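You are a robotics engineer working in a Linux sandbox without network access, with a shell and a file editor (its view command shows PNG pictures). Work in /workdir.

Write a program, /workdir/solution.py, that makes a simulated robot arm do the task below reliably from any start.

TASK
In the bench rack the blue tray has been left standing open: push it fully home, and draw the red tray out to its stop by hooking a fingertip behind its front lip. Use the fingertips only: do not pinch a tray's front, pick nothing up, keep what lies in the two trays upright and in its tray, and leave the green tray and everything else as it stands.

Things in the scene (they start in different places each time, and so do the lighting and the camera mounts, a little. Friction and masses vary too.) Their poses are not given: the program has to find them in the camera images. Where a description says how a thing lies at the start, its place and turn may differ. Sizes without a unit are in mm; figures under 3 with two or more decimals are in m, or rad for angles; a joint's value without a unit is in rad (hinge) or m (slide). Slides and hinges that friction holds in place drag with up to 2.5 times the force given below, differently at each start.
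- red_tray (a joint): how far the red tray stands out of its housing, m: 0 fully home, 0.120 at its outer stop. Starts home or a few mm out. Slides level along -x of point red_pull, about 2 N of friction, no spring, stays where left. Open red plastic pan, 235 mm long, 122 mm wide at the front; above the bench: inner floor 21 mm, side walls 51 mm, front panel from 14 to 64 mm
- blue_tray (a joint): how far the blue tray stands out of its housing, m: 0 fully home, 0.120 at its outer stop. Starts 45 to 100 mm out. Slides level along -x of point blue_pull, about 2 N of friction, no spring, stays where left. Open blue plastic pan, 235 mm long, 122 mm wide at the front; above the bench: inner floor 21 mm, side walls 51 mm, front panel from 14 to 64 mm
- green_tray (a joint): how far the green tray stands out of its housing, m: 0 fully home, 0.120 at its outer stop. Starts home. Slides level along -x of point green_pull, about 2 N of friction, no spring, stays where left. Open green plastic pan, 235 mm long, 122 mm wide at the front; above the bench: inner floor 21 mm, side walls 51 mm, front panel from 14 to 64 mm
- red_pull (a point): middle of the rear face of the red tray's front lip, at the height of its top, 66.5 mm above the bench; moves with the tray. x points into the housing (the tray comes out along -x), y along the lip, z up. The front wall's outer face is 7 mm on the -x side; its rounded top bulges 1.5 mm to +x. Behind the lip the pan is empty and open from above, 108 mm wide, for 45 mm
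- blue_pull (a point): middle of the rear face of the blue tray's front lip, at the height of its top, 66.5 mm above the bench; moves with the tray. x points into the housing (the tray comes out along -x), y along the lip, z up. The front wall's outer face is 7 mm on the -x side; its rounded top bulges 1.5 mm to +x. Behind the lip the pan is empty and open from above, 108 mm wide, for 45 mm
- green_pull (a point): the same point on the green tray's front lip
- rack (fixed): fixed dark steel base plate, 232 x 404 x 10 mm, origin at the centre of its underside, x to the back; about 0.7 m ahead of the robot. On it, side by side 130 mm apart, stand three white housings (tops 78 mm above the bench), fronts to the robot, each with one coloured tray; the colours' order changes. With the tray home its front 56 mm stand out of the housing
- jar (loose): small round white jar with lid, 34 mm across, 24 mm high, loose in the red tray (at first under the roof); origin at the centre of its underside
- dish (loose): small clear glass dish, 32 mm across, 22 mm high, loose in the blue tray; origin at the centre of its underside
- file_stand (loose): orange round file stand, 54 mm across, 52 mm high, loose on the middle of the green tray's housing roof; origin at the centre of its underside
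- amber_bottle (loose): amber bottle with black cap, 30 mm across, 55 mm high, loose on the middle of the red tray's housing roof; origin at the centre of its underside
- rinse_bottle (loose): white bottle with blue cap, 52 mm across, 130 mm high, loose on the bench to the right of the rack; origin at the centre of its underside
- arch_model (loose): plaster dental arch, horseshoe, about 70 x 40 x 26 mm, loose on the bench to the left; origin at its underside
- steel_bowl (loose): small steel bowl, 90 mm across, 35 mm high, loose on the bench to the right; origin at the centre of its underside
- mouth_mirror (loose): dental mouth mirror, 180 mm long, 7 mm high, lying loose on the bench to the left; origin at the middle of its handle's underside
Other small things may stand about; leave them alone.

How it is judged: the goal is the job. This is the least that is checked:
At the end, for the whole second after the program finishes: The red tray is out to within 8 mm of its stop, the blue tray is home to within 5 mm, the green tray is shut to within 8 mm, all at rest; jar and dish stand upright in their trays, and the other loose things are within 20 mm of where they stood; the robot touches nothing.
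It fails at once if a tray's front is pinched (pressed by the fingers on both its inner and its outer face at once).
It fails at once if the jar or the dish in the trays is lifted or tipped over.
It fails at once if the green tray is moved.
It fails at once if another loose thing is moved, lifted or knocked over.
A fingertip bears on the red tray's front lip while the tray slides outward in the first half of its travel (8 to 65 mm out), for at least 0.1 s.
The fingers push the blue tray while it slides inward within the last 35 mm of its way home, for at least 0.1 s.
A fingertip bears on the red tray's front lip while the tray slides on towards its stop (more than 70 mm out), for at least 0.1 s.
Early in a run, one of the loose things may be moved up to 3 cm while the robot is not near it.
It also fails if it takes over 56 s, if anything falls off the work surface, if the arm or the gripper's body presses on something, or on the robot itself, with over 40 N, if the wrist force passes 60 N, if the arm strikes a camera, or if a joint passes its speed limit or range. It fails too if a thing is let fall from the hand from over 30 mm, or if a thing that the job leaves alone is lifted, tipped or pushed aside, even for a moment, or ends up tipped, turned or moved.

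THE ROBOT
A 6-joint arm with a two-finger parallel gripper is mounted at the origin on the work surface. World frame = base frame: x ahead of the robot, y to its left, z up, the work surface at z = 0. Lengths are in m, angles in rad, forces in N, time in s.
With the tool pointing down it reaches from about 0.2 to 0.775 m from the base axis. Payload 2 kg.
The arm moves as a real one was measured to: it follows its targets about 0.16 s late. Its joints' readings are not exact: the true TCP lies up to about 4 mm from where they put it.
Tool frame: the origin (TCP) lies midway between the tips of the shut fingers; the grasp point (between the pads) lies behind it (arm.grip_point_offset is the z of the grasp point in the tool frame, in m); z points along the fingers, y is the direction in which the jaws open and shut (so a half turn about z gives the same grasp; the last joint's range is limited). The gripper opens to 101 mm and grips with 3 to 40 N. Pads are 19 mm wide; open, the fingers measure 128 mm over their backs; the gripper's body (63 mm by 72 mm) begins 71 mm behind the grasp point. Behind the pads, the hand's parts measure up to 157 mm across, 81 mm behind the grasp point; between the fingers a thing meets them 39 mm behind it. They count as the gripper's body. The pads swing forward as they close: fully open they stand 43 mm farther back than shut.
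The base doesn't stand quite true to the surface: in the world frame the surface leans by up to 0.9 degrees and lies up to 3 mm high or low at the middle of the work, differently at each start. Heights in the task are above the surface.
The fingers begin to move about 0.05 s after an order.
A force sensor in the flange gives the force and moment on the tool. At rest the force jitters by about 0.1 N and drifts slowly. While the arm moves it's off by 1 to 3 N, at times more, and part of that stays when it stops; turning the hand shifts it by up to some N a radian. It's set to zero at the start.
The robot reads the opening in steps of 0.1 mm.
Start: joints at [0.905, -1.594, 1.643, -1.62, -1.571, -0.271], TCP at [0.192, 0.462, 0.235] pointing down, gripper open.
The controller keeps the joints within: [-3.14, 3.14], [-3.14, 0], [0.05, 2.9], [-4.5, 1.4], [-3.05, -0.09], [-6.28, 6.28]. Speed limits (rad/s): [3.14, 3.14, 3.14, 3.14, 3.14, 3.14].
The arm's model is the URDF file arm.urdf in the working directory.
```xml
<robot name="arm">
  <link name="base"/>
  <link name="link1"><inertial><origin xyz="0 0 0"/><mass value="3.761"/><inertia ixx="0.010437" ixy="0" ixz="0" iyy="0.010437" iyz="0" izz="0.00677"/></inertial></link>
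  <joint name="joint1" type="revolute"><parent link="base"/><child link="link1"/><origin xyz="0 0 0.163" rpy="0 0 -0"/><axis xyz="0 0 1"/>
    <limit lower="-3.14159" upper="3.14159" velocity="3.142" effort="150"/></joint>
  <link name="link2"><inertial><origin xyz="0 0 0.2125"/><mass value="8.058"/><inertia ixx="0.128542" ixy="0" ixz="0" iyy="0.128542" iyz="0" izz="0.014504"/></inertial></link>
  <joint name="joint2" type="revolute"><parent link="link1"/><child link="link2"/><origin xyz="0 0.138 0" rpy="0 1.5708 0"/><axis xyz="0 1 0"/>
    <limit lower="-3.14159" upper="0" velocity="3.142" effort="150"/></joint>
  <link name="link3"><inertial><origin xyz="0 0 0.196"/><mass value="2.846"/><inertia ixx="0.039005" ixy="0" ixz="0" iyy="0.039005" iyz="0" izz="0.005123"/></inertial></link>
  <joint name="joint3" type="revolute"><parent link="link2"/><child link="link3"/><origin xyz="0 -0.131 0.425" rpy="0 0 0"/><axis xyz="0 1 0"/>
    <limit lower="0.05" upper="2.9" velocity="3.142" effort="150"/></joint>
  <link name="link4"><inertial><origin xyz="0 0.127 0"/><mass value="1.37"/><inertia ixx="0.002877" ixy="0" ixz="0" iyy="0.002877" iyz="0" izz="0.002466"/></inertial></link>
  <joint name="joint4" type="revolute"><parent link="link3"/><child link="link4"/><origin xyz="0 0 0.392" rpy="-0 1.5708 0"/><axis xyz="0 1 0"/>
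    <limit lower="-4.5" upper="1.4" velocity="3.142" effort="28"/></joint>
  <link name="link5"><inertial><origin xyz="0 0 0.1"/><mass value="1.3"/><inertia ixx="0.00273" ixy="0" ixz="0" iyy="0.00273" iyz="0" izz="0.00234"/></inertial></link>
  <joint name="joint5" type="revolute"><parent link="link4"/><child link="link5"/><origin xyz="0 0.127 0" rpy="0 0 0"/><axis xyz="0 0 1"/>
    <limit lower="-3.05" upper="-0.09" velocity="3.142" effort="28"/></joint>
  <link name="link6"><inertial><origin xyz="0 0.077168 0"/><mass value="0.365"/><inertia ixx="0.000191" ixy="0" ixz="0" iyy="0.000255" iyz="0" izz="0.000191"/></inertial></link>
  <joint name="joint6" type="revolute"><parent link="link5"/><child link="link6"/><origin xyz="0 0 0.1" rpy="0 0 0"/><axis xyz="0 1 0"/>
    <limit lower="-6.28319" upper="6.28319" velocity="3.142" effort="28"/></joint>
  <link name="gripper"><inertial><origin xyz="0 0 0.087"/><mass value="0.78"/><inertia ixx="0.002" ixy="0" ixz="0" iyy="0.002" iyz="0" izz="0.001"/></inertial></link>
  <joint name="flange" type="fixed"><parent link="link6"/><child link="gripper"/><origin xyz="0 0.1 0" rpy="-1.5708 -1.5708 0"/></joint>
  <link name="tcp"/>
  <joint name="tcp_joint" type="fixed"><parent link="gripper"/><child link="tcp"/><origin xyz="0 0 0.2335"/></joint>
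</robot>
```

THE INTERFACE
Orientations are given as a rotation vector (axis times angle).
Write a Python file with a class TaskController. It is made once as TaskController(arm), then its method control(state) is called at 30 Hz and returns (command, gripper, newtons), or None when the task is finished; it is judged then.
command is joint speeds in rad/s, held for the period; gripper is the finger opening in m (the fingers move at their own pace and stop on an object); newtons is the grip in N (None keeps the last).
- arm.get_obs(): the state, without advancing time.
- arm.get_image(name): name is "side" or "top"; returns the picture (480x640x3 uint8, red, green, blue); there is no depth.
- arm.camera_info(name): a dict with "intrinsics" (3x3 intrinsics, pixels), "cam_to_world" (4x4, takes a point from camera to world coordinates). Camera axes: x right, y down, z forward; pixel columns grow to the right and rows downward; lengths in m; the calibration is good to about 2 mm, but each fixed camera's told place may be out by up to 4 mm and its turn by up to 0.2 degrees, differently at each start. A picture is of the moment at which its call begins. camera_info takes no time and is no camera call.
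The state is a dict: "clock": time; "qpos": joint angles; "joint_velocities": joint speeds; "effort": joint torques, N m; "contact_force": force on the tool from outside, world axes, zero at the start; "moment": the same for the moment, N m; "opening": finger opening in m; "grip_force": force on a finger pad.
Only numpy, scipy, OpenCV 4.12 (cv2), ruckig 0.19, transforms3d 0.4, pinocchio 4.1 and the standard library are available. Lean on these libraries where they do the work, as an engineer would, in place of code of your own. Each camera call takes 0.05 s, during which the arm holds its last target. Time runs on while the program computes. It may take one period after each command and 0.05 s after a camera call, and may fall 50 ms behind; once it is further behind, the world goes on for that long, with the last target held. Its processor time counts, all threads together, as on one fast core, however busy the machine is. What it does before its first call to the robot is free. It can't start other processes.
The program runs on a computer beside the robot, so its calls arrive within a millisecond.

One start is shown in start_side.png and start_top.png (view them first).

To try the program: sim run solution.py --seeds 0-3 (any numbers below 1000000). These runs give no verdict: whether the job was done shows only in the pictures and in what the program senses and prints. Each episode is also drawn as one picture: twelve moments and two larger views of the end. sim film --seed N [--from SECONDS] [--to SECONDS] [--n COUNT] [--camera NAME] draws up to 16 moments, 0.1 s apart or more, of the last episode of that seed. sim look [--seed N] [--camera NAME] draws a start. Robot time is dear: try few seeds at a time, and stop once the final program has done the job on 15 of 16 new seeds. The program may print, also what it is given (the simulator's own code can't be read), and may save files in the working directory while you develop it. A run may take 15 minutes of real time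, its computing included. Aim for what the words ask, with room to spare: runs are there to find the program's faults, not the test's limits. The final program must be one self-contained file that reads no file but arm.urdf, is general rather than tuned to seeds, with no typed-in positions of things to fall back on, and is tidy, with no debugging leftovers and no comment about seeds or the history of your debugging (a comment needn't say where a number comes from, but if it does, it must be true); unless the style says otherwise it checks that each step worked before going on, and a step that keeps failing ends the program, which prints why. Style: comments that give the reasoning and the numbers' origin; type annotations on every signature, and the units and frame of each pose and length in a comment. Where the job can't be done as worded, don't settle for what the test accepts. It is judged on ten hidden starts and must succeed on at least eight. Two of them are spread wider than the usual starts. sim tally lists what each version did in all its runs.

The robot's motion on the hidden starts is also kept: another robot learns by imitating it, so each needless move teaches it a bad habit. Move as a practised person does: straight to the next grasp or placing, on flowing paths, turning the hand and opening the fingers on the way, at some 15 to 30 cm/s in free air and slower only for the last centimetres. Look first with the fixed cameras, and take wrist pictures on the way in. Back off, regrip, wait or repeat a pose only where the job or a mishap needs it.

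View /workdir/start_side.png

View /workdir/start_top.png

```bash
cd /workdir; ls -la; cat arm.urdf | head -60; sim --help; sim run --help; sim look --help; nproc
```

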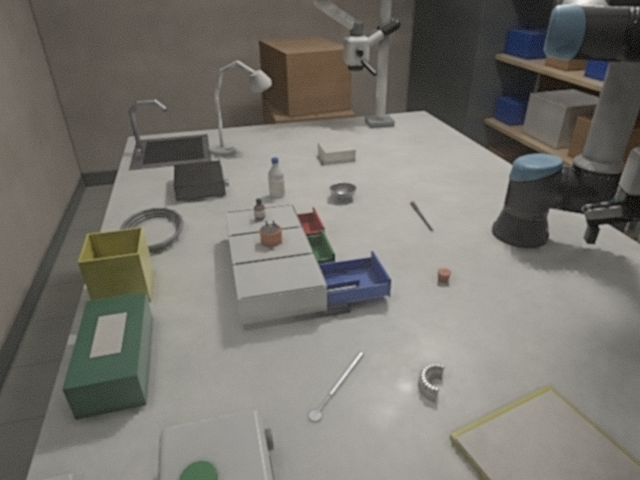

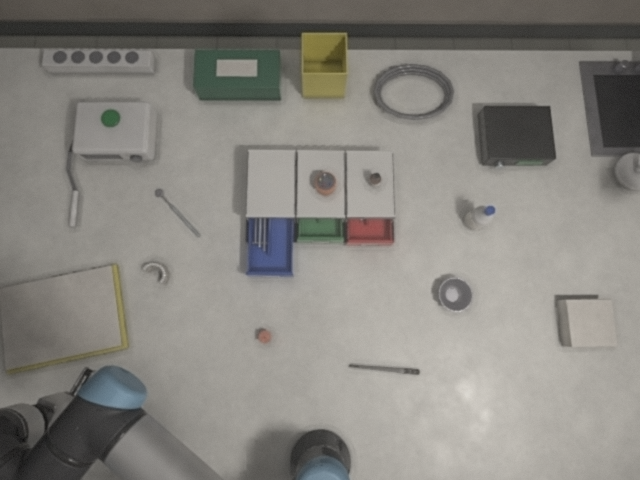

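```text
total 752
drwxr-xr-x  3 agent agent   4096 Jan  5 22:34 .
drwxr-xr-x 23 root  root    4096 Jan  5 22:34 ..
-rw-r--r--  1 agent agent   2854 Jan  1  1970 arm.urdf
drwxr-xr-x  2 agent agent   4096 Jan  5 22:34 pics
-rw-r--r--  1 agent agent 404160 Jan  1  1970 start_side.png
-rw-r--r--  1 agent agent 344727 Jan  1  1970 start_top.png
<robot name="arm">
  <link name="base"/>
  <link name="link1"><inertial><origin xyz="0 0 0"/><mass value="3.761"/><inertia ixx="0.010437" ixy="0" ixz="0" iyy="0.010437" iyz="0" izz="0.00677"/></inertial></link>
  <joint name="joint1" type="revolute"><parent link="base"/><child link="link1"/><origin xyz="0 0 0.163" rpy="0 0 -0"/><axis xyz="0 0 1"/>
    <limit lower="-3.14159" upper="3.14159" velocity="3.142" effort="150"/></joint>
  <link name="link2"><inertial><origin xyz="0 0 0.2125"/><mass value="8.058"/><inertia ixx="0.128542" ixy="0" ixz="0" iyy="0.128542" iyz="0" izz="0.014504"/></inertial></link>
  <joint name="joint2" type="revolute"><parent link="link1"/><child link="link2"/><origin xyz="0 0.138 0" rpy="0 1.5708 0"/><axis xyz="0 1 0"/>
    <limit lower="-3.14159" upper="0" velocity="3.142" effort="150"/></joint>
  <link name="link3"><inertial><origin xyz="0 0 0.196"/><mass value="2.846"/><inertia ixx="0.039005" ixy="0" ixz="0" iyy="0.039005" iyz="0" izz="0.005123"/></inertial></link>
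  <joint name="joint3" type="revolute"><parent link="link2"/><child link="link3"/><origin xyz="0 -0.131 0.425" rpy="0 0 0"/><axis xyz="0 1 0"/>
    <limit lower="0.05" upper="2.9" velocity="3.142" effort="150"/></joint>
  <link name="link4"><inertial><origin xyz="0 0.127 0"/><mass value="1.37"/><inertia ixx="0.002877" ixy="0" ixz="0" iyy="0.002877" iyz="0" izz="0.002466"/></inertial></link>
  <joint name="joint4" type="revolute"><parent link="link3"/><child link="link4"/><origin xyz="0 0 0.392" rpy="-0 1.5708 0"/><axis xyz="0 1 0"/>
    <limit lower="-4.5" upper="1.4" velocity="3.142" effort="28"/></joint>
  <link name="link5"><inertial><origin xyz="0 0 0.1"/><mass value="1.3"/><inertia ixx="0.00273" ixy="0" ixz="0" iyy="0.00273" iyz="0" izz="0.00234"/></inertial></link>
  <joint name="joint5" type="revolute"><parent link="link4"/><child link="link5"/><origin xyz="0 0.127 0" rpy="0 0 0"/><axis xyz="0 0 1"/>
    <limit lower="-3.05" upper="-0.09" velocity="3.142" effort="28"/></joint>
  <link name="link6"><inertial><origin xyz="0 0.077168 0"/><mass value="0.365"/><inertia ixx="0.000191" ixy="0" ixz="0" iyy="0.000255" iyz="0" izz="0.000191"/></inertial></link>
  <joint name="joint6" type="revolute"><parent link="link5"/><child link="link6"/><origin xyz="0 0 0.1" rpy="0 0 0"/><axis xyz="0 1 0"/>
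    <limit lower="-6.28319" upper="6.28319" velocity="3.142" effort="28"/></joint>
  <link name="gripper"><inertial><origin xyz="0 0 0.087"/><mass value="0.78"/><inertia ixx="0.002" ixy="0" ixz="0" iyy="0.002" iyz="0" izz="0.001"/></inertial></link>
  <joint name="flange" type="fixed"><parent link="link6"/><child link="gripper"/><origin xyz="0 0.1 0" rpy="-1.5708 -1.5708 0"/></joint>
  <link name="tcp"/>
  <joint name="tcp_joint" type="fixed"><parent link="gripper"/><child link="tcp"/><origin xyz="0 0 0.2335"/></joint>
</robot>usage: sim [-h] {run,look,film,tally} ...

positional arguments:
  {run,look,film,tally}

options:
  -h, --help            show this help message and exit
usage: sim run [-h] [--seeds SEEDS] [--film] program

positional arguments:
  program

options:
  -h, --help     show this help message and exit
  --seeds SEEDS
  --film
usage: sim look [-h] [--seed SEED] [--camera CAMERA]

options:
  -h, --help       show this help message and exit
  --seed SEED
  --camera CAMERA
4
```

```bash
cd /workdir; sim look --seed 1; sim look --seed 2 --camera top; ls pics; mkdir -p data
cat > probe.py <<'E'
import numpy as np, pickle, os, time
class TaskController:
    def __init__(s, arm):
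        s.arm=arm
        print([a for a in dir(arm) if not a.startswith('_')], arm.grip_point_offset)
    def control(s, st):
        d={n:(s.arm.get_image(n), s.arm.camera_info(n)) for n in ('top','side')}
        d['top2']=s.arm.get_image('top')
        print(st, d['top'][1], d['side'][1])
        f='data/p_%d.pkl'%time.time_ns()
        print(f)
        pickle.dump(d,open(f,'wb'))
        return None
E
time sim run probe.py --seeds 0-3; ls data pics
```

```text
picture: /workdir/pics/look_1.png
picture: /workdir/pics/look_2.png
look_1.png
look_2.png
seed 0: ran (1.45 s)
  peaks (forces smoothed over 0.04 s; joint_speed as a share of its limit): {'wrist_N': 0.02, 'joint_speed': 0.0}
  printed:
    ['Unreachable', 'camera_info', 'get_image', 'get_obs', 'grip_point_offset'] -0.015
    {'clock': 0.0, 'qpos': array([ 0.904692, -1.5939  ,  1.6434  , -1.6203  , -1.5708  , -0.271308]), 'joint_velocities': array([ 0.00128594, -0.00100387, -0.00372237, -0.00051964, -0.00303937,
            0.00050834]), 'effort': array([-1.07814951e-02, -2.18950443e+01, -2.24797080e+01, -2.39154458e+00,
           -1.27985159e-02,  5.34770155e-03]), 'contact_force': array([0., 0., 0.]), 'moment': array([-2.84338169e-05, -4.00072888e-04,  2.42008251e-04]), 'grip_force': 0.0, 'opening': 0.1008} {'intrinsics': array([[445.74068867,   0.        , 322.64571493],
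           [  0.        , 445.74068867, 237.38170858],
           [  0.        ,   0.        ,   1.        ]]), 'cam_to_world': array([[-0.02417693, -0.977936  ,  0.20750096,  0.32170309],
           [-0.99965376,  0.02580511,  0.00514305, -0.01136129],
           [-0.01038416, -0.20730477, -0.97822129,  1.1940341 ],
           [ 0.        ,  0.        ,  0.        ,  1.        ]])} {'intrinsics': array([[464.59339842,   0.        , 325.07430869],
           [  0.        , 464.59339842, 238.1647048 ],
           [  0.        ,   0.        ,   1.        ]]), 'cam_to_world': array([[-0.96660161,  0.11449008, -0.2292888 ,  0.82418495],
           [ 0.25555451,  0.4980242 , -0.82865179,  0.94327842],
           [ 0.01931896, -0.85957194, -0.51064945,  0.66105097],
           [ 0.        ,  0.        ,  0.        ,  1.        ]])}
    data/p_1799188555514063252.pkl
seed 1: ran (1.45 s)
  peaks (forces smoothed over 0.04 s; joint_speed as a share of its limit): {'wrist_N': 0.02, 'joint_speed': 0.0}
  printed:
    ['Unreachable', 'camera_info', 'get_image', 'get_obs', 'grip_point_offset'] -0.015
    {'clock': 0.0, 'qpos': array([ 0.904704, -1.5939  ,  1.6434  , -1.6203  , -1.5708  , -0.271296]), 'joint_velocities': array([-0.00071113,  0.00036708, -0.00168137, -0.00044346,  0.00358422,
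            0.00199862]), 'effort': array([-3.29639388e-01, -2.12960088e+01, -2.25138521e+01, -2.41498008e+00,
           -4.88576008e-03,  1.23832212e-02]), 'contact_force': array([0., 0., 0.]), 'moment': array([0.00463707, 0.0030912 , 0.0017473 ]), 'grip_force': 0.0, 'opening': 0.1008} {'intrinsics': array([[445.74068867,   0.        , 322.64571493],
           [  0.        , 445.74068867, 237.38170858],
           [  0.        ,   0.        ,   1.        ]]), 'cam_to_world': array([[-0.04030053, -0.97830116,  0.20323068,  0.32146498],
           [-0.99916366,  0.04086519, -0.00141892,  0.00942502],
           [-0.00691693, -0.2031179 , -0.97912986,  1.21688557],
           [ 0.        ,  0.        ,  0.        ,  1.        ]])} {'intrinsics': array([[464.59339842,   0.        , 325.07430869],
           [  0.        , 464.59339842, 238.1647048 ],
           [  0.        ,   0.        ,   1.        ]]), 'cam_to_world': array([[-0.95996113,  0.14909678, -0.23715981,  0.83175806],
           [ 0.28001494,  0.48610929, -0.82782208,  0.96384723],
           [-0.00814002, -0.86108531, -0.50839535,  0.66044093],
           [ 0.        ,  0.        ,  0.        ,  1.        ]])}
    data/p_1799188554864729135.pkl
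seed 2: ran (1.45 s)
  peaks (forces smoothed over 0.04 s; joint_speed as a share of its limit): {'wrist_N': 0.04, 'joint_speed': 0.0}
  printed:
    ['Unreachable', 'camera_info', 'get_image', 'get_obs', 'grip_point_offset'] -0.015
    {'clock': 0.0, 'qpos': array([ 0.904704, -1.5939  ,  1.6434  , -1.6203  , -1.5708  , -0.271296]), 'joint_velocities': array([-0.00090078, -0.00119217,  0.00193414,  0.00092996,  0.00211277,
           -0.00214635]), 'effort': array([ 6.69541102e-02, -2.20660774e+01, -2.24703518e+01, -2.38602952e+00,
           -9.88131893e-03, -9.61040832e-03]), 'contact_force': array([0., 0., 0.]), 'moment': array([-7.11843203e-05,  6.73665291e-04,  5.08006585e-04]), 'grip_force': 0.0, 'opening': 0.1008} {'intrinsics': array([[445.74068867,   0.        , 322.64571493],
           [  0.        , 445.74068867, 237.38170858],
           [  0.        ,   0.        ,   1.        ]]), 'cam_to_world': array([[-0.10481957, -0.97148558,  0.21267024,  0.31282714],
           [-0.99446193,  0.10403397, -0.01491309,  0.0136764 ],
           [-0.00763707, -0.21305564, -0.97701022,  1.21604301],
           [ 0.        ,  0.        ,  0.        ,  1.        ]])} {'intrinsics': array([[464.59339842,   0.        , 325.07430869],
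           [  0.        , 464.59339842, 238.1647048 ],
           [  0.        ,   0.        ,   1.        ]]), 'cam_to_world': array([[-0.97055006,  0.1238564 , -0.20662085,  0.81742848],
           [ 0.24084994,  0.51630063, -0.82184242,  0.95880983],
           [ 0.00488803, -0.84740383, -0.53092641,  0.69624102],
           [ 0.        ,  0.        ,  0.        ,  1.        ]])}
    data/p_1799188554501152783.pkl
seed 3: ran (1.45 s)
  peaks (forces smoothed over 0.04 s; joint_speed as a share of its limit): {'wrist_N': 0.02, 'joint_speed': 0.0}
  printed:
    ['Unreachable', 'camera_info', 'get_image', 'get_obs', 'grip_point_offset'] -0.015
    {'clock': 0.0, 'qpos': array([ 0.904704, -1.5939  ,  1.6434  , -1.6203  , -1.570788, -0.271296]), 'joint_velocities': array([-0.00140079,  0.00120423, -0.00048113,  0.0024744 , -0.0012395 ,
           -0.00091441]), 'effort': array([ 3.93384240e-01, -2.21997803e+01, -2.24643992e+01, -2.36606175e+00,
            1.97253054e-02, -1.82016277e-03]), 'contact_force': array([0., 0., 0.]), 'moment': array([-0.00365051,  0.00057177,  0.00278288]), 'grip_force': 0.0, 'opening': 0.1008} {'intrinsics': array([[445.74068867,   0.        , 322.64571493],
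           [  0.        , 445.74068867, 237.38170858],
           [  0.        ,   0.        ,   1.        ]]), 'cam_to_world': array([[ 0.02310862, -0.9803735 ,  0.1957902 ,  0.31120367],
           [-0.99967085, -0.02047674,  0.01545615,  0.00416598],
           [-0.01114366, -0.19608292, -0.980524  ,  1.21264737],
           [ 0.        ,  0.        ,  0.        ,  1.        ]])} {'intrinsics': array([[464.59339842,   0.        , 325.07430869],
           [  0.        , 464.59339842, 238.1647048 ],
           [  0.        ,   0.        ,   1.        ]]), 'cam_to_world': array([[-0.96784234,  0.12834361, -0.21635415,  0.79388486],
           [ 0.25148877,  0.47354371, -0.84410293,  0.96788418],
           [-0.00588208, -0.8713692 , -0.49059263,  0.65584227],
           [ 0.        ,  0.        ,  0.        ,  1.        ]])}
    data/p_1799188555526696021.pkl
4 run
data:
p_1799188554501152783.pkl
p_1799188554864729135.pkl
p_1799188555514063252.pkl
p_1799188555526696021.pkl

pics:
look_1.png
look_2.png

real	0m4.220s
user	0m0.027s
sys	0m0.007s
```

```bash
cd /workdir; sed -i 's/^        print(st.*$//; s/^        print(\[a.*$//' probe.py; rm data/*; sim run probe.py --seeds 0-15 > o.txt; python3 - <<'E'
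import re,os
t=open('o.txt').read()
for s,f in re.findall(r'seed (\d+):.*?(data/\S+)',t,re.S): os.rename(f,'data/s%s.pkl'%s)
import pickle,cv2,numpy as np
for cam in ('top','side'):
    rows=[]
    for s in range(16):
        im,ci=pickle.load(open(f'data/s{s}.pkl','rb'))[cam]
        T=np.linalg.inv(ci['cam_to_world']);p=ci['intrinsics']@(T@[.66,0,.05,1])[:3];u,v=(p[:2]/p[2]).astype(int)
        rows.append(cv2.resize(im[v-90:v+90,u-120:u+120,::-1],None,fx=2,fy=2,interpolation=cv2.INTER_CUBIC))
    cv2.imwrite(f'pics/m_{cam}.png',np.vstack([np.hstack(rows[i:i+4]) for i in range(0,16,4)]))
    im=rows[0]
    cv2.imwrite(f'pics/z_{cam}.png',cv2.resize(im,None,fx=3,fy=3,interpolation=cv2.INTER_CUBIC))
E
```

View /workdir/pics/m_top.png

View /workdir/pics/m_side.png

View /workdir/pics/z_top.png

View /workdir/pics/z_side.png

View /workdir/pics/look_1.png

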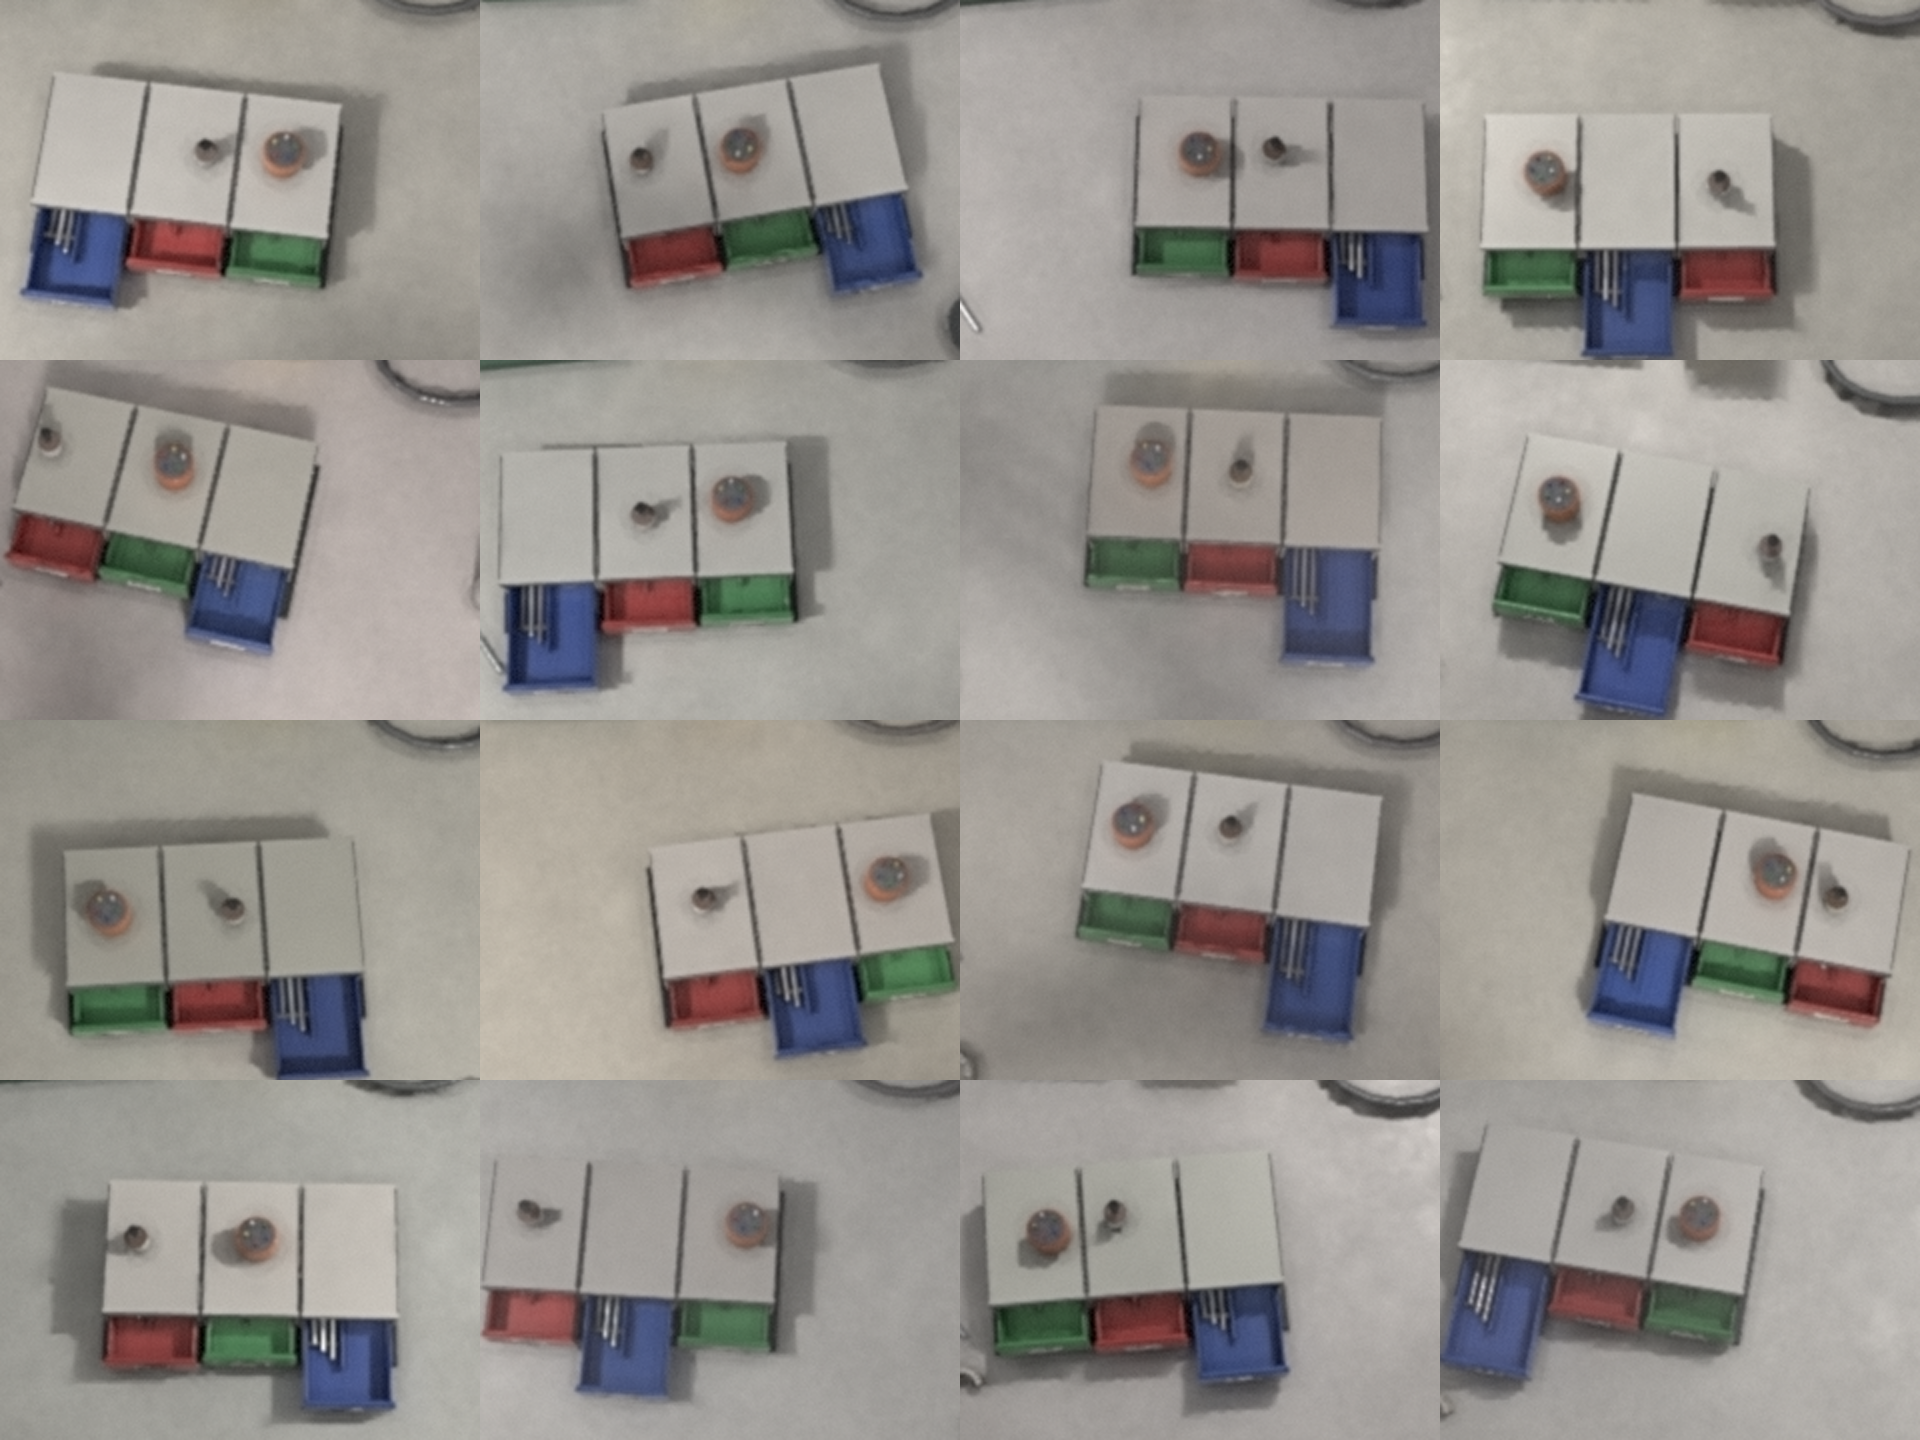

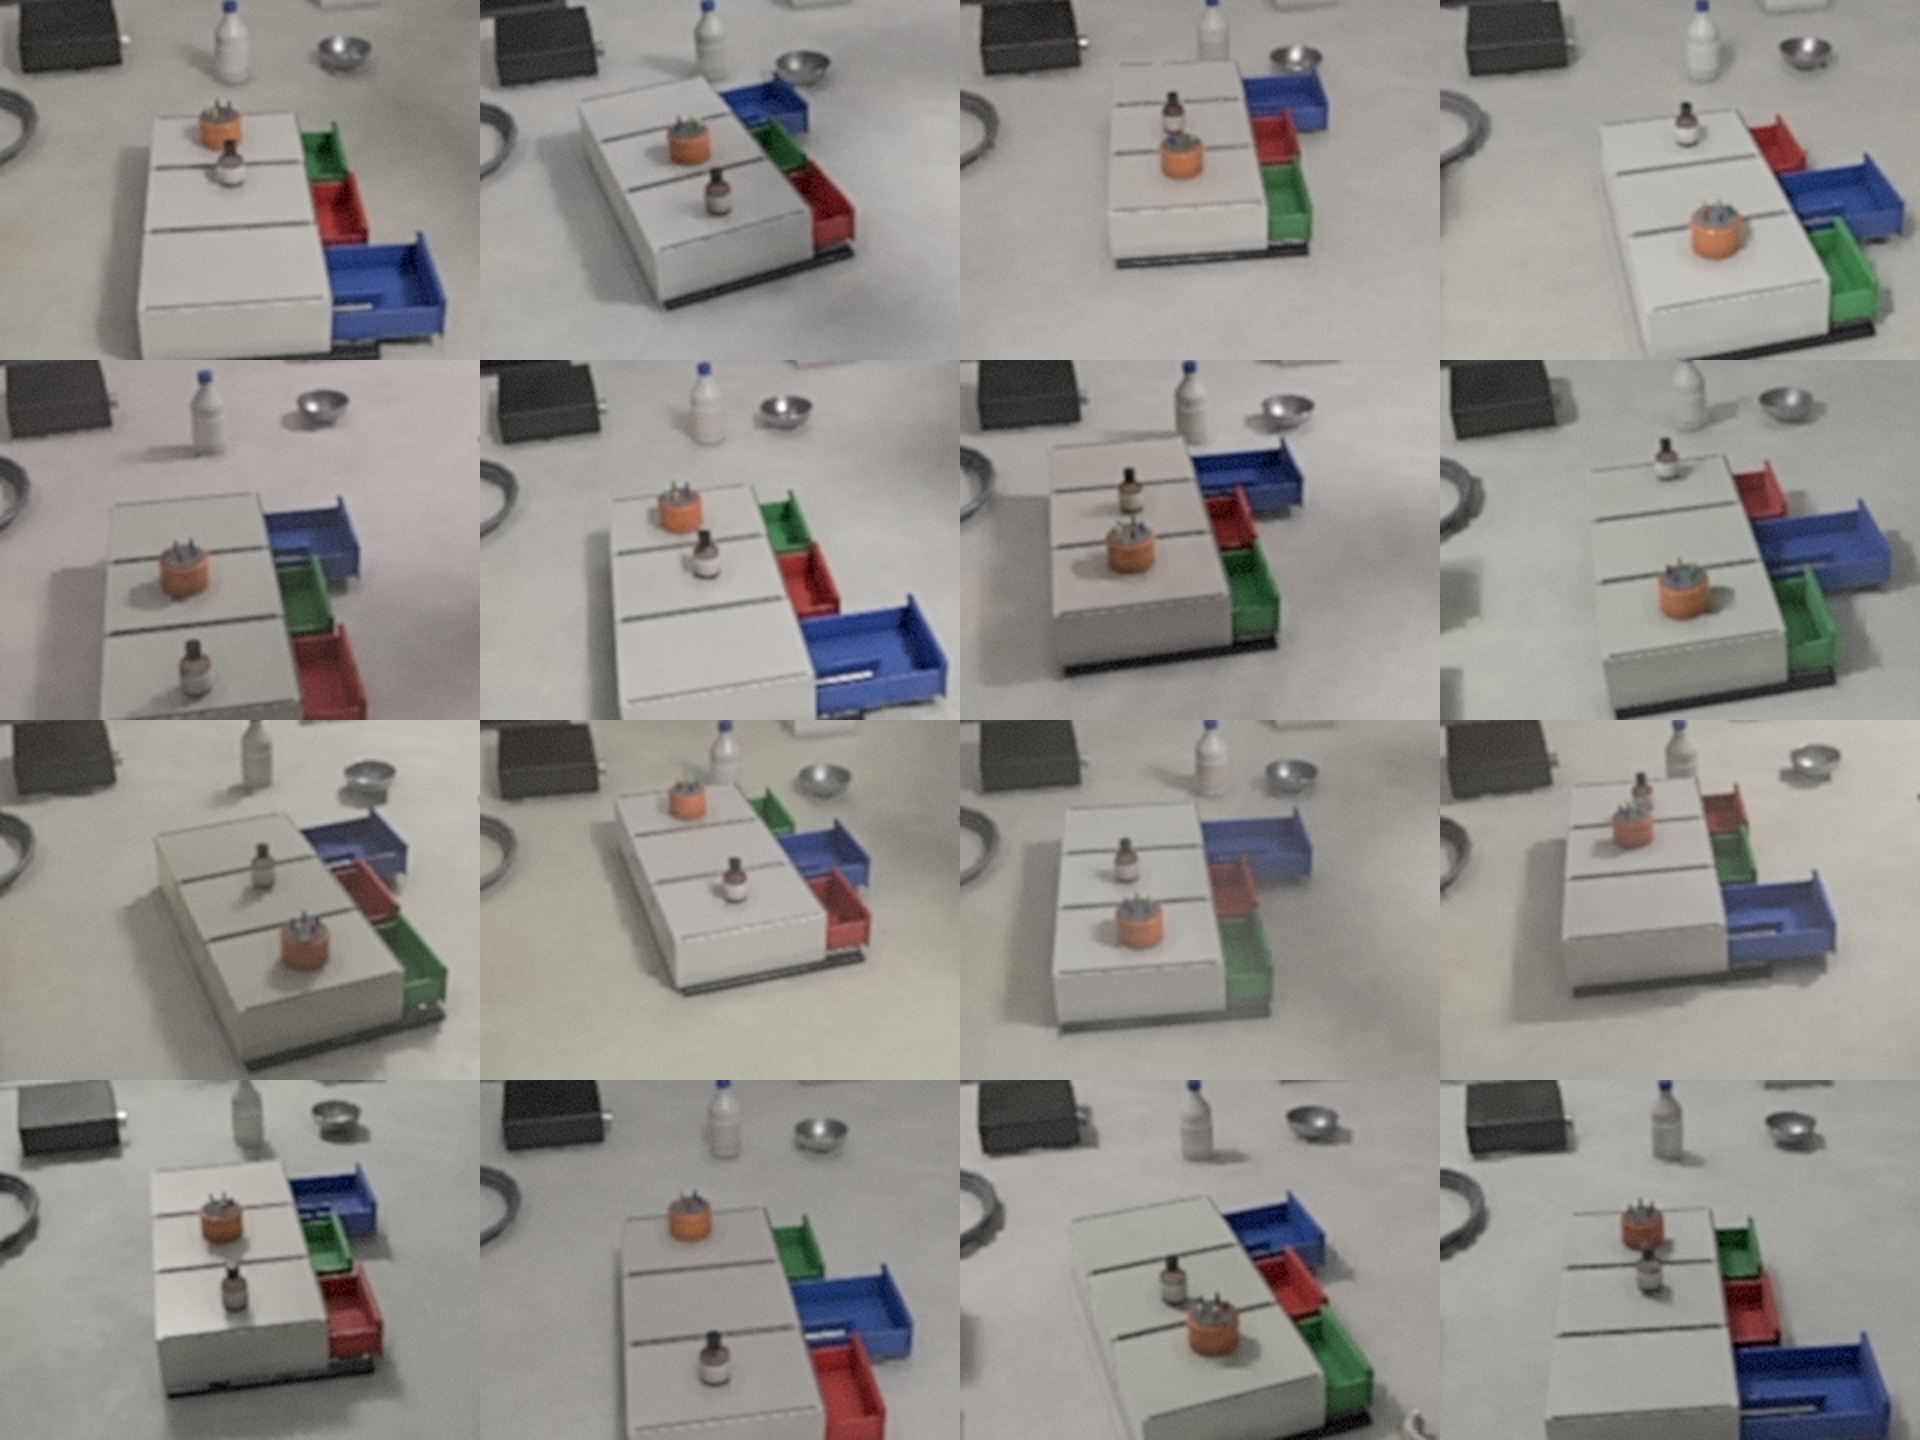

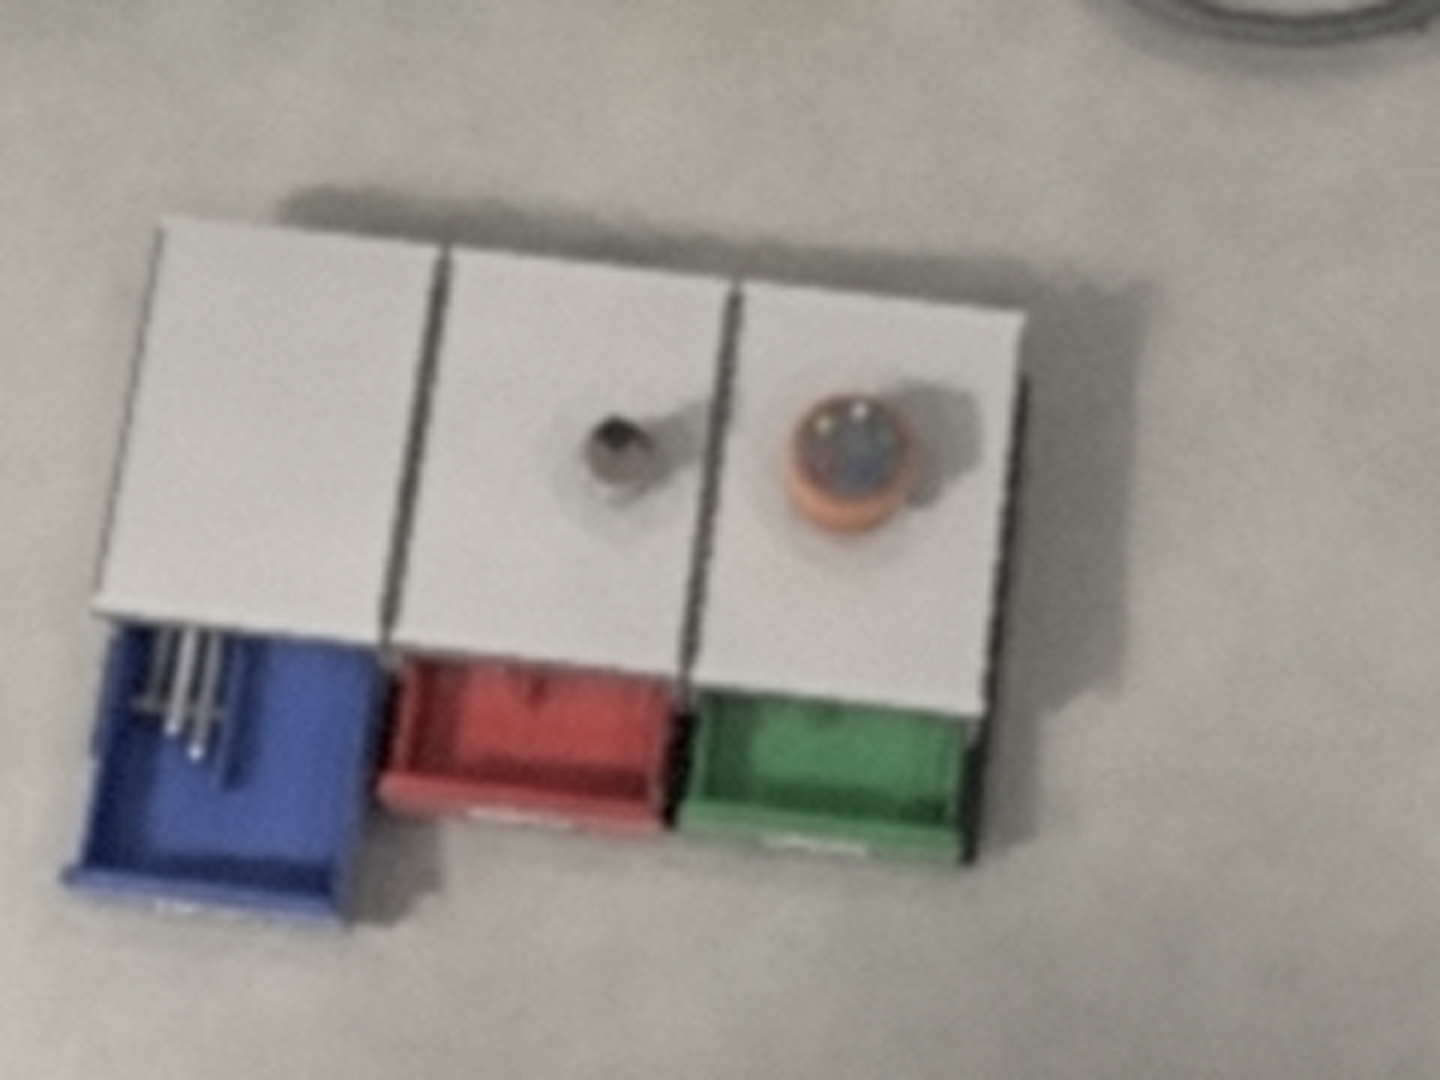

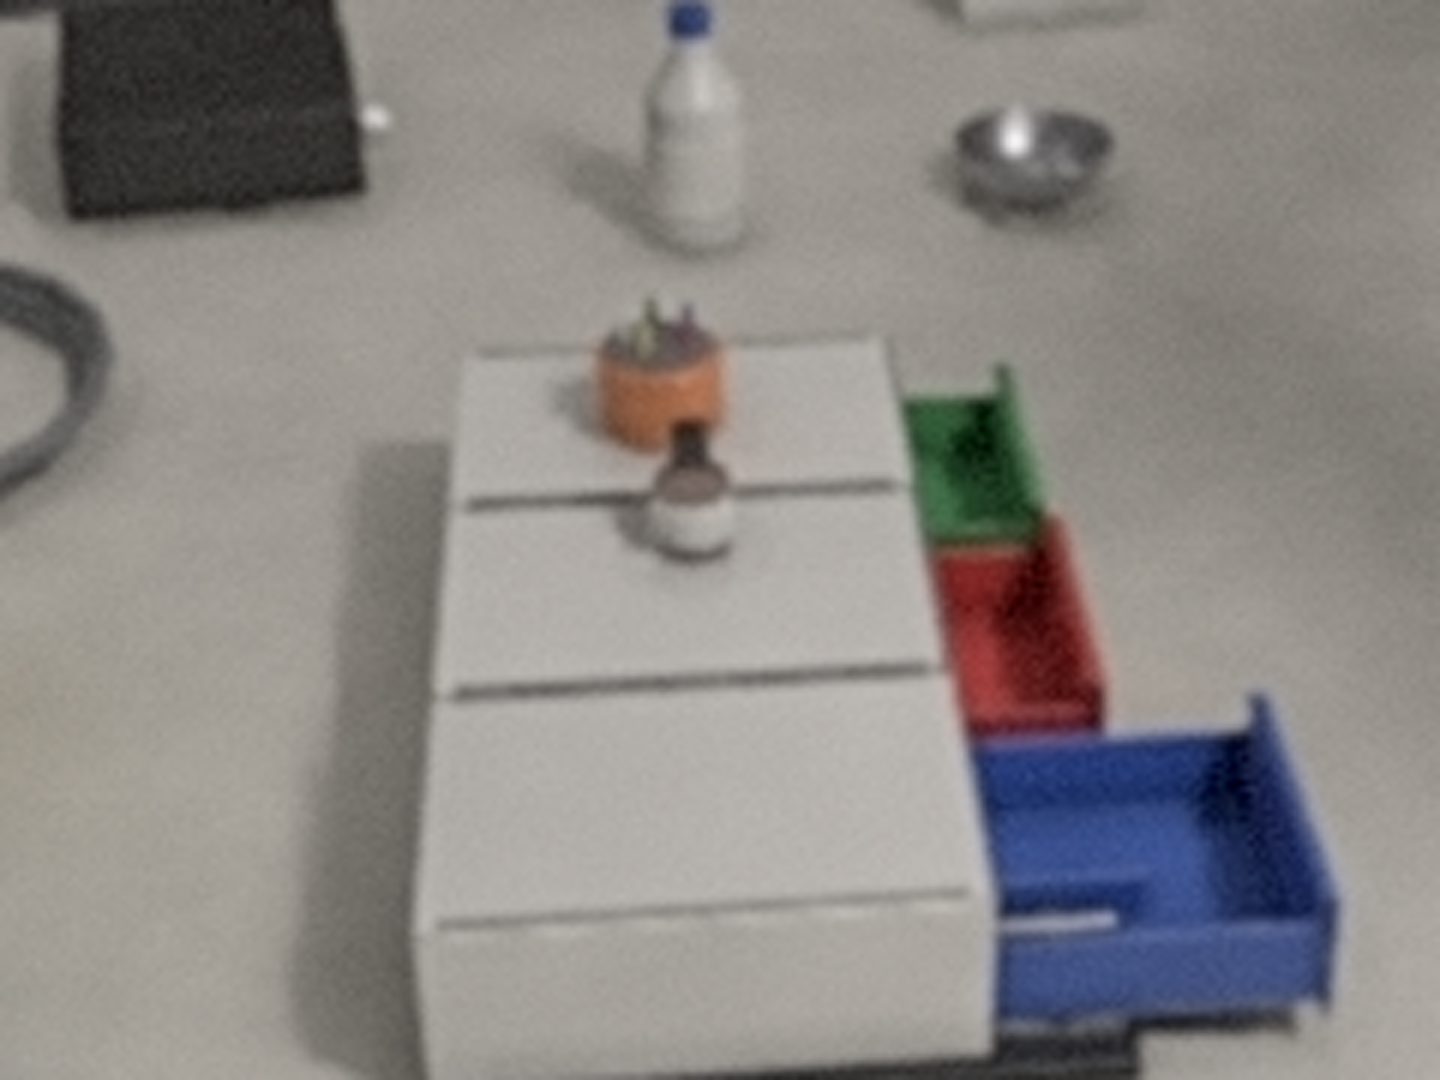

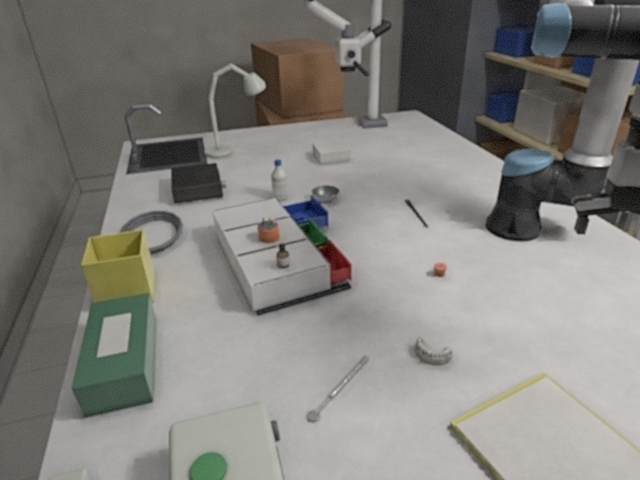

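```bash
cd /workdir; cat > vis.py <<'E'
"""Push the blue tray home and draw the red tray out with the shut fingertips.

The top camera finds the rack. The hand, pointing down, then makes three flowing
strokes: in to push the blue tray home, over the red tray's lip to draw it out, and
up and clear. Each tray's stop is felt with the force sensor, and the side camera
checks the result.

Units are m, rad, s and N. Two frames are used:
  world: the robot's base frame.
  rack:  origin on the bench under the middle tray's pull point when that tray is
         home; x into the housings, y along the lips to the left, z up.
"""

import itertools
from collections import deque
from dataclasses import dataclass, replace
from typing import Any, Generator, Optional

import cv2
import numpy as np
import pinocchio as pin
from scipy.ndimage import map_coordinates, uniform_filter1d
from scipy.optimize import least_squares

# ---- The rack, from the task's description (m, rack frame) ----
PITCH = 0.130           # from one tray to the next
TRAVEL = 0.120          # from home to the outer stop
FRONT_THICKNESS = 0.007
FRONT_HALF_WIDTH = 0.061
FRONT_BOTTOM = 0.014
LIP_TOP = 0.0665
LIP_BULGE = 0.0015
WALL_TOP = 0.051
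FLOOR_TOP = 0.021
POCKET_LENGTH = 0.045   # the empty part of the pan behind the lip
ROOF_TOP = 0.078
HOUSING_FRONT = 0.056 - FRONT_THICKNESS
# ---- The rack, estimated from the camera pictures (m, rack frame) ----
PAN_HALF_WIDTH = 0.057
PAN_BOTTOM = 0.018
ROOF_UNDERSIDE = 0.072
HOUSING_BACK = 0.230

COLOURS = ("red", "green", "blue")  # in the order of the picture's channels


class StepFailed(Exception):
    """A step did not work and cannot be mended; the message says why."""


@dataclass(frozen=True)
class Rack:
    """Where the rack and its trays stand."""

    origin: np.ndarray      # of the rack frame: m, world
    yaw: float              # of the rack frame: rad about world z
    lane: dict[str, float]  # each tray's centre line: m, rack y
    out: dict[str, float]   # how far each tray stands out: m along rack -x

    @property
    def axes(self) -> np.ndarray:
        """The rack's axes as columns, in the world frame."""
        return pin.rpy.rpyToMatrix(0.0, 0.0, self.yaw)

    def to_world(self, points: Any) -> np.ndarray:
        """Points (m) from the rack frame to the world frame."""
        return np.asarray(points) @ self.axes.T + self.origin

    def from_world(self, points: np.ndarray) -> np.ndarray:
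        """Points (m) from the world frame to the rack frame."""
        return (points - self.origin) @ self.axes


# --------------------------------------------------------------------------- seeing

class View:
    """One picture with its calibration, split into patches of the trays' colours."""

    def __init__(self, image: np.ndarray, info: dict[str, Any]) -> None:
        self.intrinsics = np.asarray(info["intrinsics"])  # pixels
        pose = np.asarray(info["cam_to_world"])
        self.axes, self.position = pose[:3, :3], pose[:3, 3]  # world; m
        # The grey bench fills most of the picture, so the median colour is the light's.
        light = np.median(image[::8, ::8].reshape(-1, 3), axis=0)
        smooth = cv2.GaussianBlur(image, (3, 3), 0.6)
        planes = [p.astype(np.float32) / float(k) for p, k in zip(cv2.split(smooth), light)]
        self.patches = {
            colour: self._outlines(planes[i] - np.maximum(planes[i - 1], planes[i - 2]), planes[i])
            for i, colour in enumerate(COLOURS)}

    @staticmethod
    def _outlines(excess: np.ndarray, level: np.ndarray) -> list[np.ndarray]:
        """Outlines (pixels) of the patches where one channel clearly leads the other two."""
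        # The threshold falls with the brightness, to keep a tray's shaded parts.
        mask = (excess > 0.04 + 0.10 * level).astype(np.uint8)
        mask = cv2.morphologyEx(mask, cv2.MORPH_CLOSE, np.ones((3, 3), np.uint8))
        contours, _ = cv2.findContours(mask, cv2.RETR_EXTERNAL, cv2.CHAIN_APPROX_NONE)
        return [c[:, 0].astype(float) for c in contours if cv2.contourArea(c) > 60]

    def project(self, points: np.ndarray) -> np.ndarray:
        """The pixels at which points (m, world) appear."""
        rays = (points - self.position) @ self.axes @ self.intrinsics.T
        return rays[..., :2] / rays[..., 2:]

    def unproject(self, pixels: np.ndarray, height: float) -> np.ndarray:
        """The points (m, world) at a height (m, world z) that appear at these pixels."""
        rays = np.c_[pixels, np.ones(len(pixels))] @ np.linalg.inv(self.intrinsics).T @ self.axes.T
        return self.position + rays * (height - self.position[2]) / rays[:, 2:]


def guess_rack(view: View) -> Rack:
    """Pick, in the top view, the red, green and blue patch that lie as the trays must."""
    shut_area = 2 * FRONT_HALF_WIDTH * (HOUSING_FRONT + FRONT_THICKNESS)  # m^2
    candidates = []
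    for colour in COLOURS:
        found = []  # the patches' centres: m, world xy
        for outline in view.patches[colour]:
            flat = view.unproject(outline, WALL_TOP)[:, :2].astype(np.float32)
            # A tray shows 1 (home) to 3.1 (fully out) times the area of a shut one.
            if 0.5 < cv2.contourArea(flat) / shut_area < 4.0:
                found.append(np.array(cv2.minAreaRect(flat)[0]))
        candidates.append(found)

    best, least_misfit = None, 0.04  # m; well under the half pitch that would mix up lanes
    for red, green, blue in itertools.product(*candidates):
        # Red and green both start (nearly) home, so they line up along the rack's y.
        left = (red - green) / np.linalg.norm(red - green) * np.sign(red[1] - green[1])
        back = np.array([left[1], -left[0]])
        across = np.array([red, green, blue]) @ left
        lanes = (np.argsort(np.argsort(across)) - 1) * PITCH
        blue_out = 2 * (green - blue) @ back  # a patch's centre moves half as far as its tray
        misfit = (np.abs(across - across.mean() - lanes).sum()
                  + abs(blue_out - np.clip(blue_out, 0.0, TRAVEL)))
        if misfit < least_misfit:
            origin = green - lanes[1] * left - (HOUSING_FRONT - FRONT_THICKNESS) / 2 * back
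            least_misfit = misfit
            best = Rack(np.r_[origin, 0.0], float(np.arctan2(back[1], back[0])),
                        dict(zip(COLOURS, lanes)), {"red": 0.0, "green": 0.0, "blue": blue_out})
    if best is None:
        raise StepFailed("the top camera shows no three trays side by side")
    return best


def box_distance(view: View, rack: Rack, box: tuple, pixels: np.ndarray) -> np.ndarray:
    """Distance (pixels, negative inside) to the outline of a box ((x, y, z) spans: m, rack)."""
    corners = view.project(rack.to_world(list(itertools.product(*box))))
    hull = corners[cv2.convexHull(corners.astype(np.float32), returnPoints=False)[:, 0]]
    edges = np.diff(hull, axis=0, append=hull[:1])
    normals = edges[:, ::-1] * (1, -1) / np.hypot(*edges.T)[:, None]
    return (normals @ pixels.T - (normals * hull).sum(axis=1)[:, None]).max(axis=0)


def tray_distance(view: View, rack: Rack, colour: str, pixels: np.ndarray) -> np.ndarray:
    """Distance (pixels, negative inside) to the outline of what the camera sees of a tray."""
    def tray_boxes(name: str) -> list[tuple]:
        x, y = -rack.out[name], rack.lane[name]  # the pull point: m, rack
        return [((x - FRONT_THICKNESS, x), (y - FRONT_HALF_WIDTH, y + FRONT_HALF_WIDTH),
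                 (FRONT_BOTTOM, LIP_TOP)),
                ((x, HOUSING_BACK - TRAVEL), (y - PAN_HALF_WIDTH, y + PAN_HALF_WIDTH),
                 (PAN_BOTTOM, WALL_TOP))]

    # It is hidden by the roofs, by its housing's near wall and by trays nearer the camera.
    lane, camera_y = rack.lane[colour], rack.from_world(view.position)[1]  # m, rack y
    near = np.copysign(1.0, camera_y - lane)
    housing = (HOUSING_FRONT, HOUSING_BACK)
    covers = [(housing, (-1.5 * PITCH, 1.5 * PITCH), (ROOF_UNDERSIDE, ROOF_TOP)),
              (housing, (lane + near * FRONT_HALF_WIDTH, lane + near * PITCH / 2), (0.0, ROOF_TOP))]
    for other in COLOURS:
        if abs(rack.lane[other] - camera_y) < abs(lane - camera_y):
            covers += tray_boxes(other)
    tray = np.min([box_distance(view, rack, box, pixels) for box in tray_boxes(colour)], axis=0)
    cover = np.min([box_distance(view, rack, box, pixels) for box in covers], axis=0)
    return np.maximum(tray, -cover)


def fit_rack(view: View, guess: Rack) -> Rack:
    """Fit the rack's pose and the red and blue trays' travel to the coloured outlines."""
    outlines = {}
    for colour in COLOURS:
        own = [patch for patch in view.patches[colour]
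               if tray_distance(view, guess, colour, patch).min() < 2.0]
        if not own:
            raise StepFailed(f"the {colour} tray is not seen where it should be")
        outlines[colour] = np.vstack(own)

    def rack_at(values: np.ndarray) -> Rack:
        x, y, yaw, red, blue, _ = values
        return Rack(np.array([x, y, 0.0]), yaw, guess.lane, {"red": red, "green": 0.0, "blue": blue})

    def misfit(values: np.ndarray) -> np.ndarray:
        rack, blur = rack_at(values), values[-1]  # blur swells every patch alike: pixels
        return np.concatenate([tray_distance(view, rack, c, outlines[c]) for c in COLOURS]) - blur

    start = [*guess.origin[:2], guess.yaw, guess.out["red"], guess.out["blue"], 0.0]
    # The robust loss discounts the notches that labels and contents cut into the outlines.
    fit = least_squares(misfit, start, loss="cauchy", x_scale=[0.003, 0.003, 0.02, 0.003, 0.003, 1.0],
                        ftol=1e-3, max_nfev=20)
    if np.median(np.abs(fit.fun)) > 1.5:
        raise StepFailed("the coloured outlines do not match the rack")
    global LAST; LAST=fit #DBG
    return rack_at(fit.x)
E
cat > tv.py <<'E'
import pickle,time,vis
from vis import *
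ims={'top':[],'side':[]}
for s in range(16):
    d=pickle.load(open(f'data/s{s}.pkl','rb'))
    t=time.process_time(); v=View(*d['top']); g=guess_rack(v); r=fit_rack(v,g); t=time.process_time()-t; f=vis.LAST
    w=View(*d['side']); q=fit_rack(w,r); h=vis.LAST
    F=lambda r:'%6.1f %6.1f %6.2f r%5.1f b%5.1f'%(*r.origin[:2]*1e3,np.degrees(r.yaw),r.out['red']*1e3,r.out['blue']*1e3)
    print(s,F(g),'|',F(r),'%.2f %.2f'%(f.x[-1],np.median(abs(f.fun))),'|',F(q),'%.2f %.2f'%(h.x[-1],np.median(abs(h.fun))),'t %.3f'%t)
    for n,vv,rr in(('top',v,r),('side',w,q)):
        u0,v0=vv.project(rr.to_world([-.02,0,.04])).astype(int)-[80,60]
        im=cv2.resize(d[n][0][v0:v0+120,u0:u0+160,::-1],None,fx=4,fy=4,interpolation=cv2.INTER_CUBIC)
        yy,xx=np.mgrid[:480,:640]; px=np.c_[(xx.ravel()-1.5)/4+u0,(yy.ravel()-1.5)/4+v0]
        if s<9:
          for c in COLOURS: im[(abs(tray_distance(vv,rr,c,px))<.13).reshape(480,640)]=(0,255,255)
        ims[n].append(im)
for n in ims: cv2.imwrite(f'pics/f_{n}.png',np.vstack([np.hstack(ims[n][i:i+3]) for i in (0,3,6)]))
E
python3 tv.py
```

View /workdir/pics/f_top.png

View /workdir/pics/f_side.png

```text
0  550.1   92.5  -7.05 r  0.0 b 46.2 |  550.6   92.9  -8.90 r -0.8 b 67.2 -0.09 0.92 |  544.6   89.0  -8.86 r  1.3 b 60.4 0.05 0.49 t 0.055
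1  557.5  -63.6   8.73 r  0.0 b 63.5 |  554.5  -64.9   7.37 r -2.0 b 62.9 -0.29 0.89 |  563.2  -69.7   8.03 r  3.4 b 64.2 -0.87 0.54 t 0.143
2  524.6  -92.9  -8.67 r  0.0 b 52.4 |  524.9  -91.9  -6.79 r -1.0 b 61.0 -0.24 0.65 |  533.0  -82.1  -6.28 r  7.0 b 72.0 -1.24 0.44 t 0.139
3  510.2   68.7   0.62 r  0.0 b 79.2 |  507.6   68.5   1.64 r -1.2 b 75.8 0.06 0.89 |  511.2   72.9   1.43 r  7.1 b 84.9 -0.92 0.50 t 0.099
4  597.4  127.1  -4.98 r  0.0 b 66.6 |  594.1  129.7  -8.01 r  4.5 b 46.5 -0.09 0.70 |  600.3  125.6  -7.43 r 10.6 b 56.6 -1.66 0.53 t 0.125
5  562.2  107.0  -1.94 r  0.0 b 64.8 |  561.3  108.2  -3.99 r -4.3 b 73.0 0.30 0.64 |  564.4  107.8  -3.92 r  0.8 b 80.6 -0.14 0.47 t 0.141
6  600.1  -38.9  -3.44 r  0.0 b 80.2 |  601.3  -39.9  -1.61 r  0.3 b 89.4 -0.97 0.99 |  602.5  -40.0  -2.09 r  5.4 b 92.8 -1.11 0.44 t 0.098
7  532.1   49.9  -5.57 r  0.0 b 99.2 |  528.2   47.6  -4.27 r -4.1 b 90.2 0.65 0.67 |  534.5   46.0  -4.46 r  6.0 b101.0 -1.04 0.46 t 0.106
8  498.1   27.7   3.32 r  0.0 b 64.5 |  501.3   27.3   3.81 r  5.0 b 75.1 -0.49 0.77 |  498.5   20.4   4.98 r  8.5 b 80.1 -2.16 0.59 t 0.132
9  517.6 -114.3   5.44 r  0.0 b 56.8 |  515.3 -116.4   4.51 r -2.0 b 54.1 0.17 0.56 |  522.6 -104.8   5.29 r  6.9 b 64.0 -1.16 0.41 t 0.094
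Traceback (most recent call last):
  File "/workdir/tv.py", line 7, in <module>
    w=View(*d['side']); q=fit_rack(w,r); h=vis.LAST
                          ~~~~~~~~^^^^^
  File "/workdir/vis.py", line 183, in fit_rack
    raise StepFailed(f"the {colour} tray is not seen where it should be")
vis.StepFailed: the green tray is not seen where it should be
```

```text
The path /workdir/pics/f_top.png does not exist. Please provide a valid path.
```

```text
The path /workdir/pics/f_side.png does not exist. Please provide a valid path.
```

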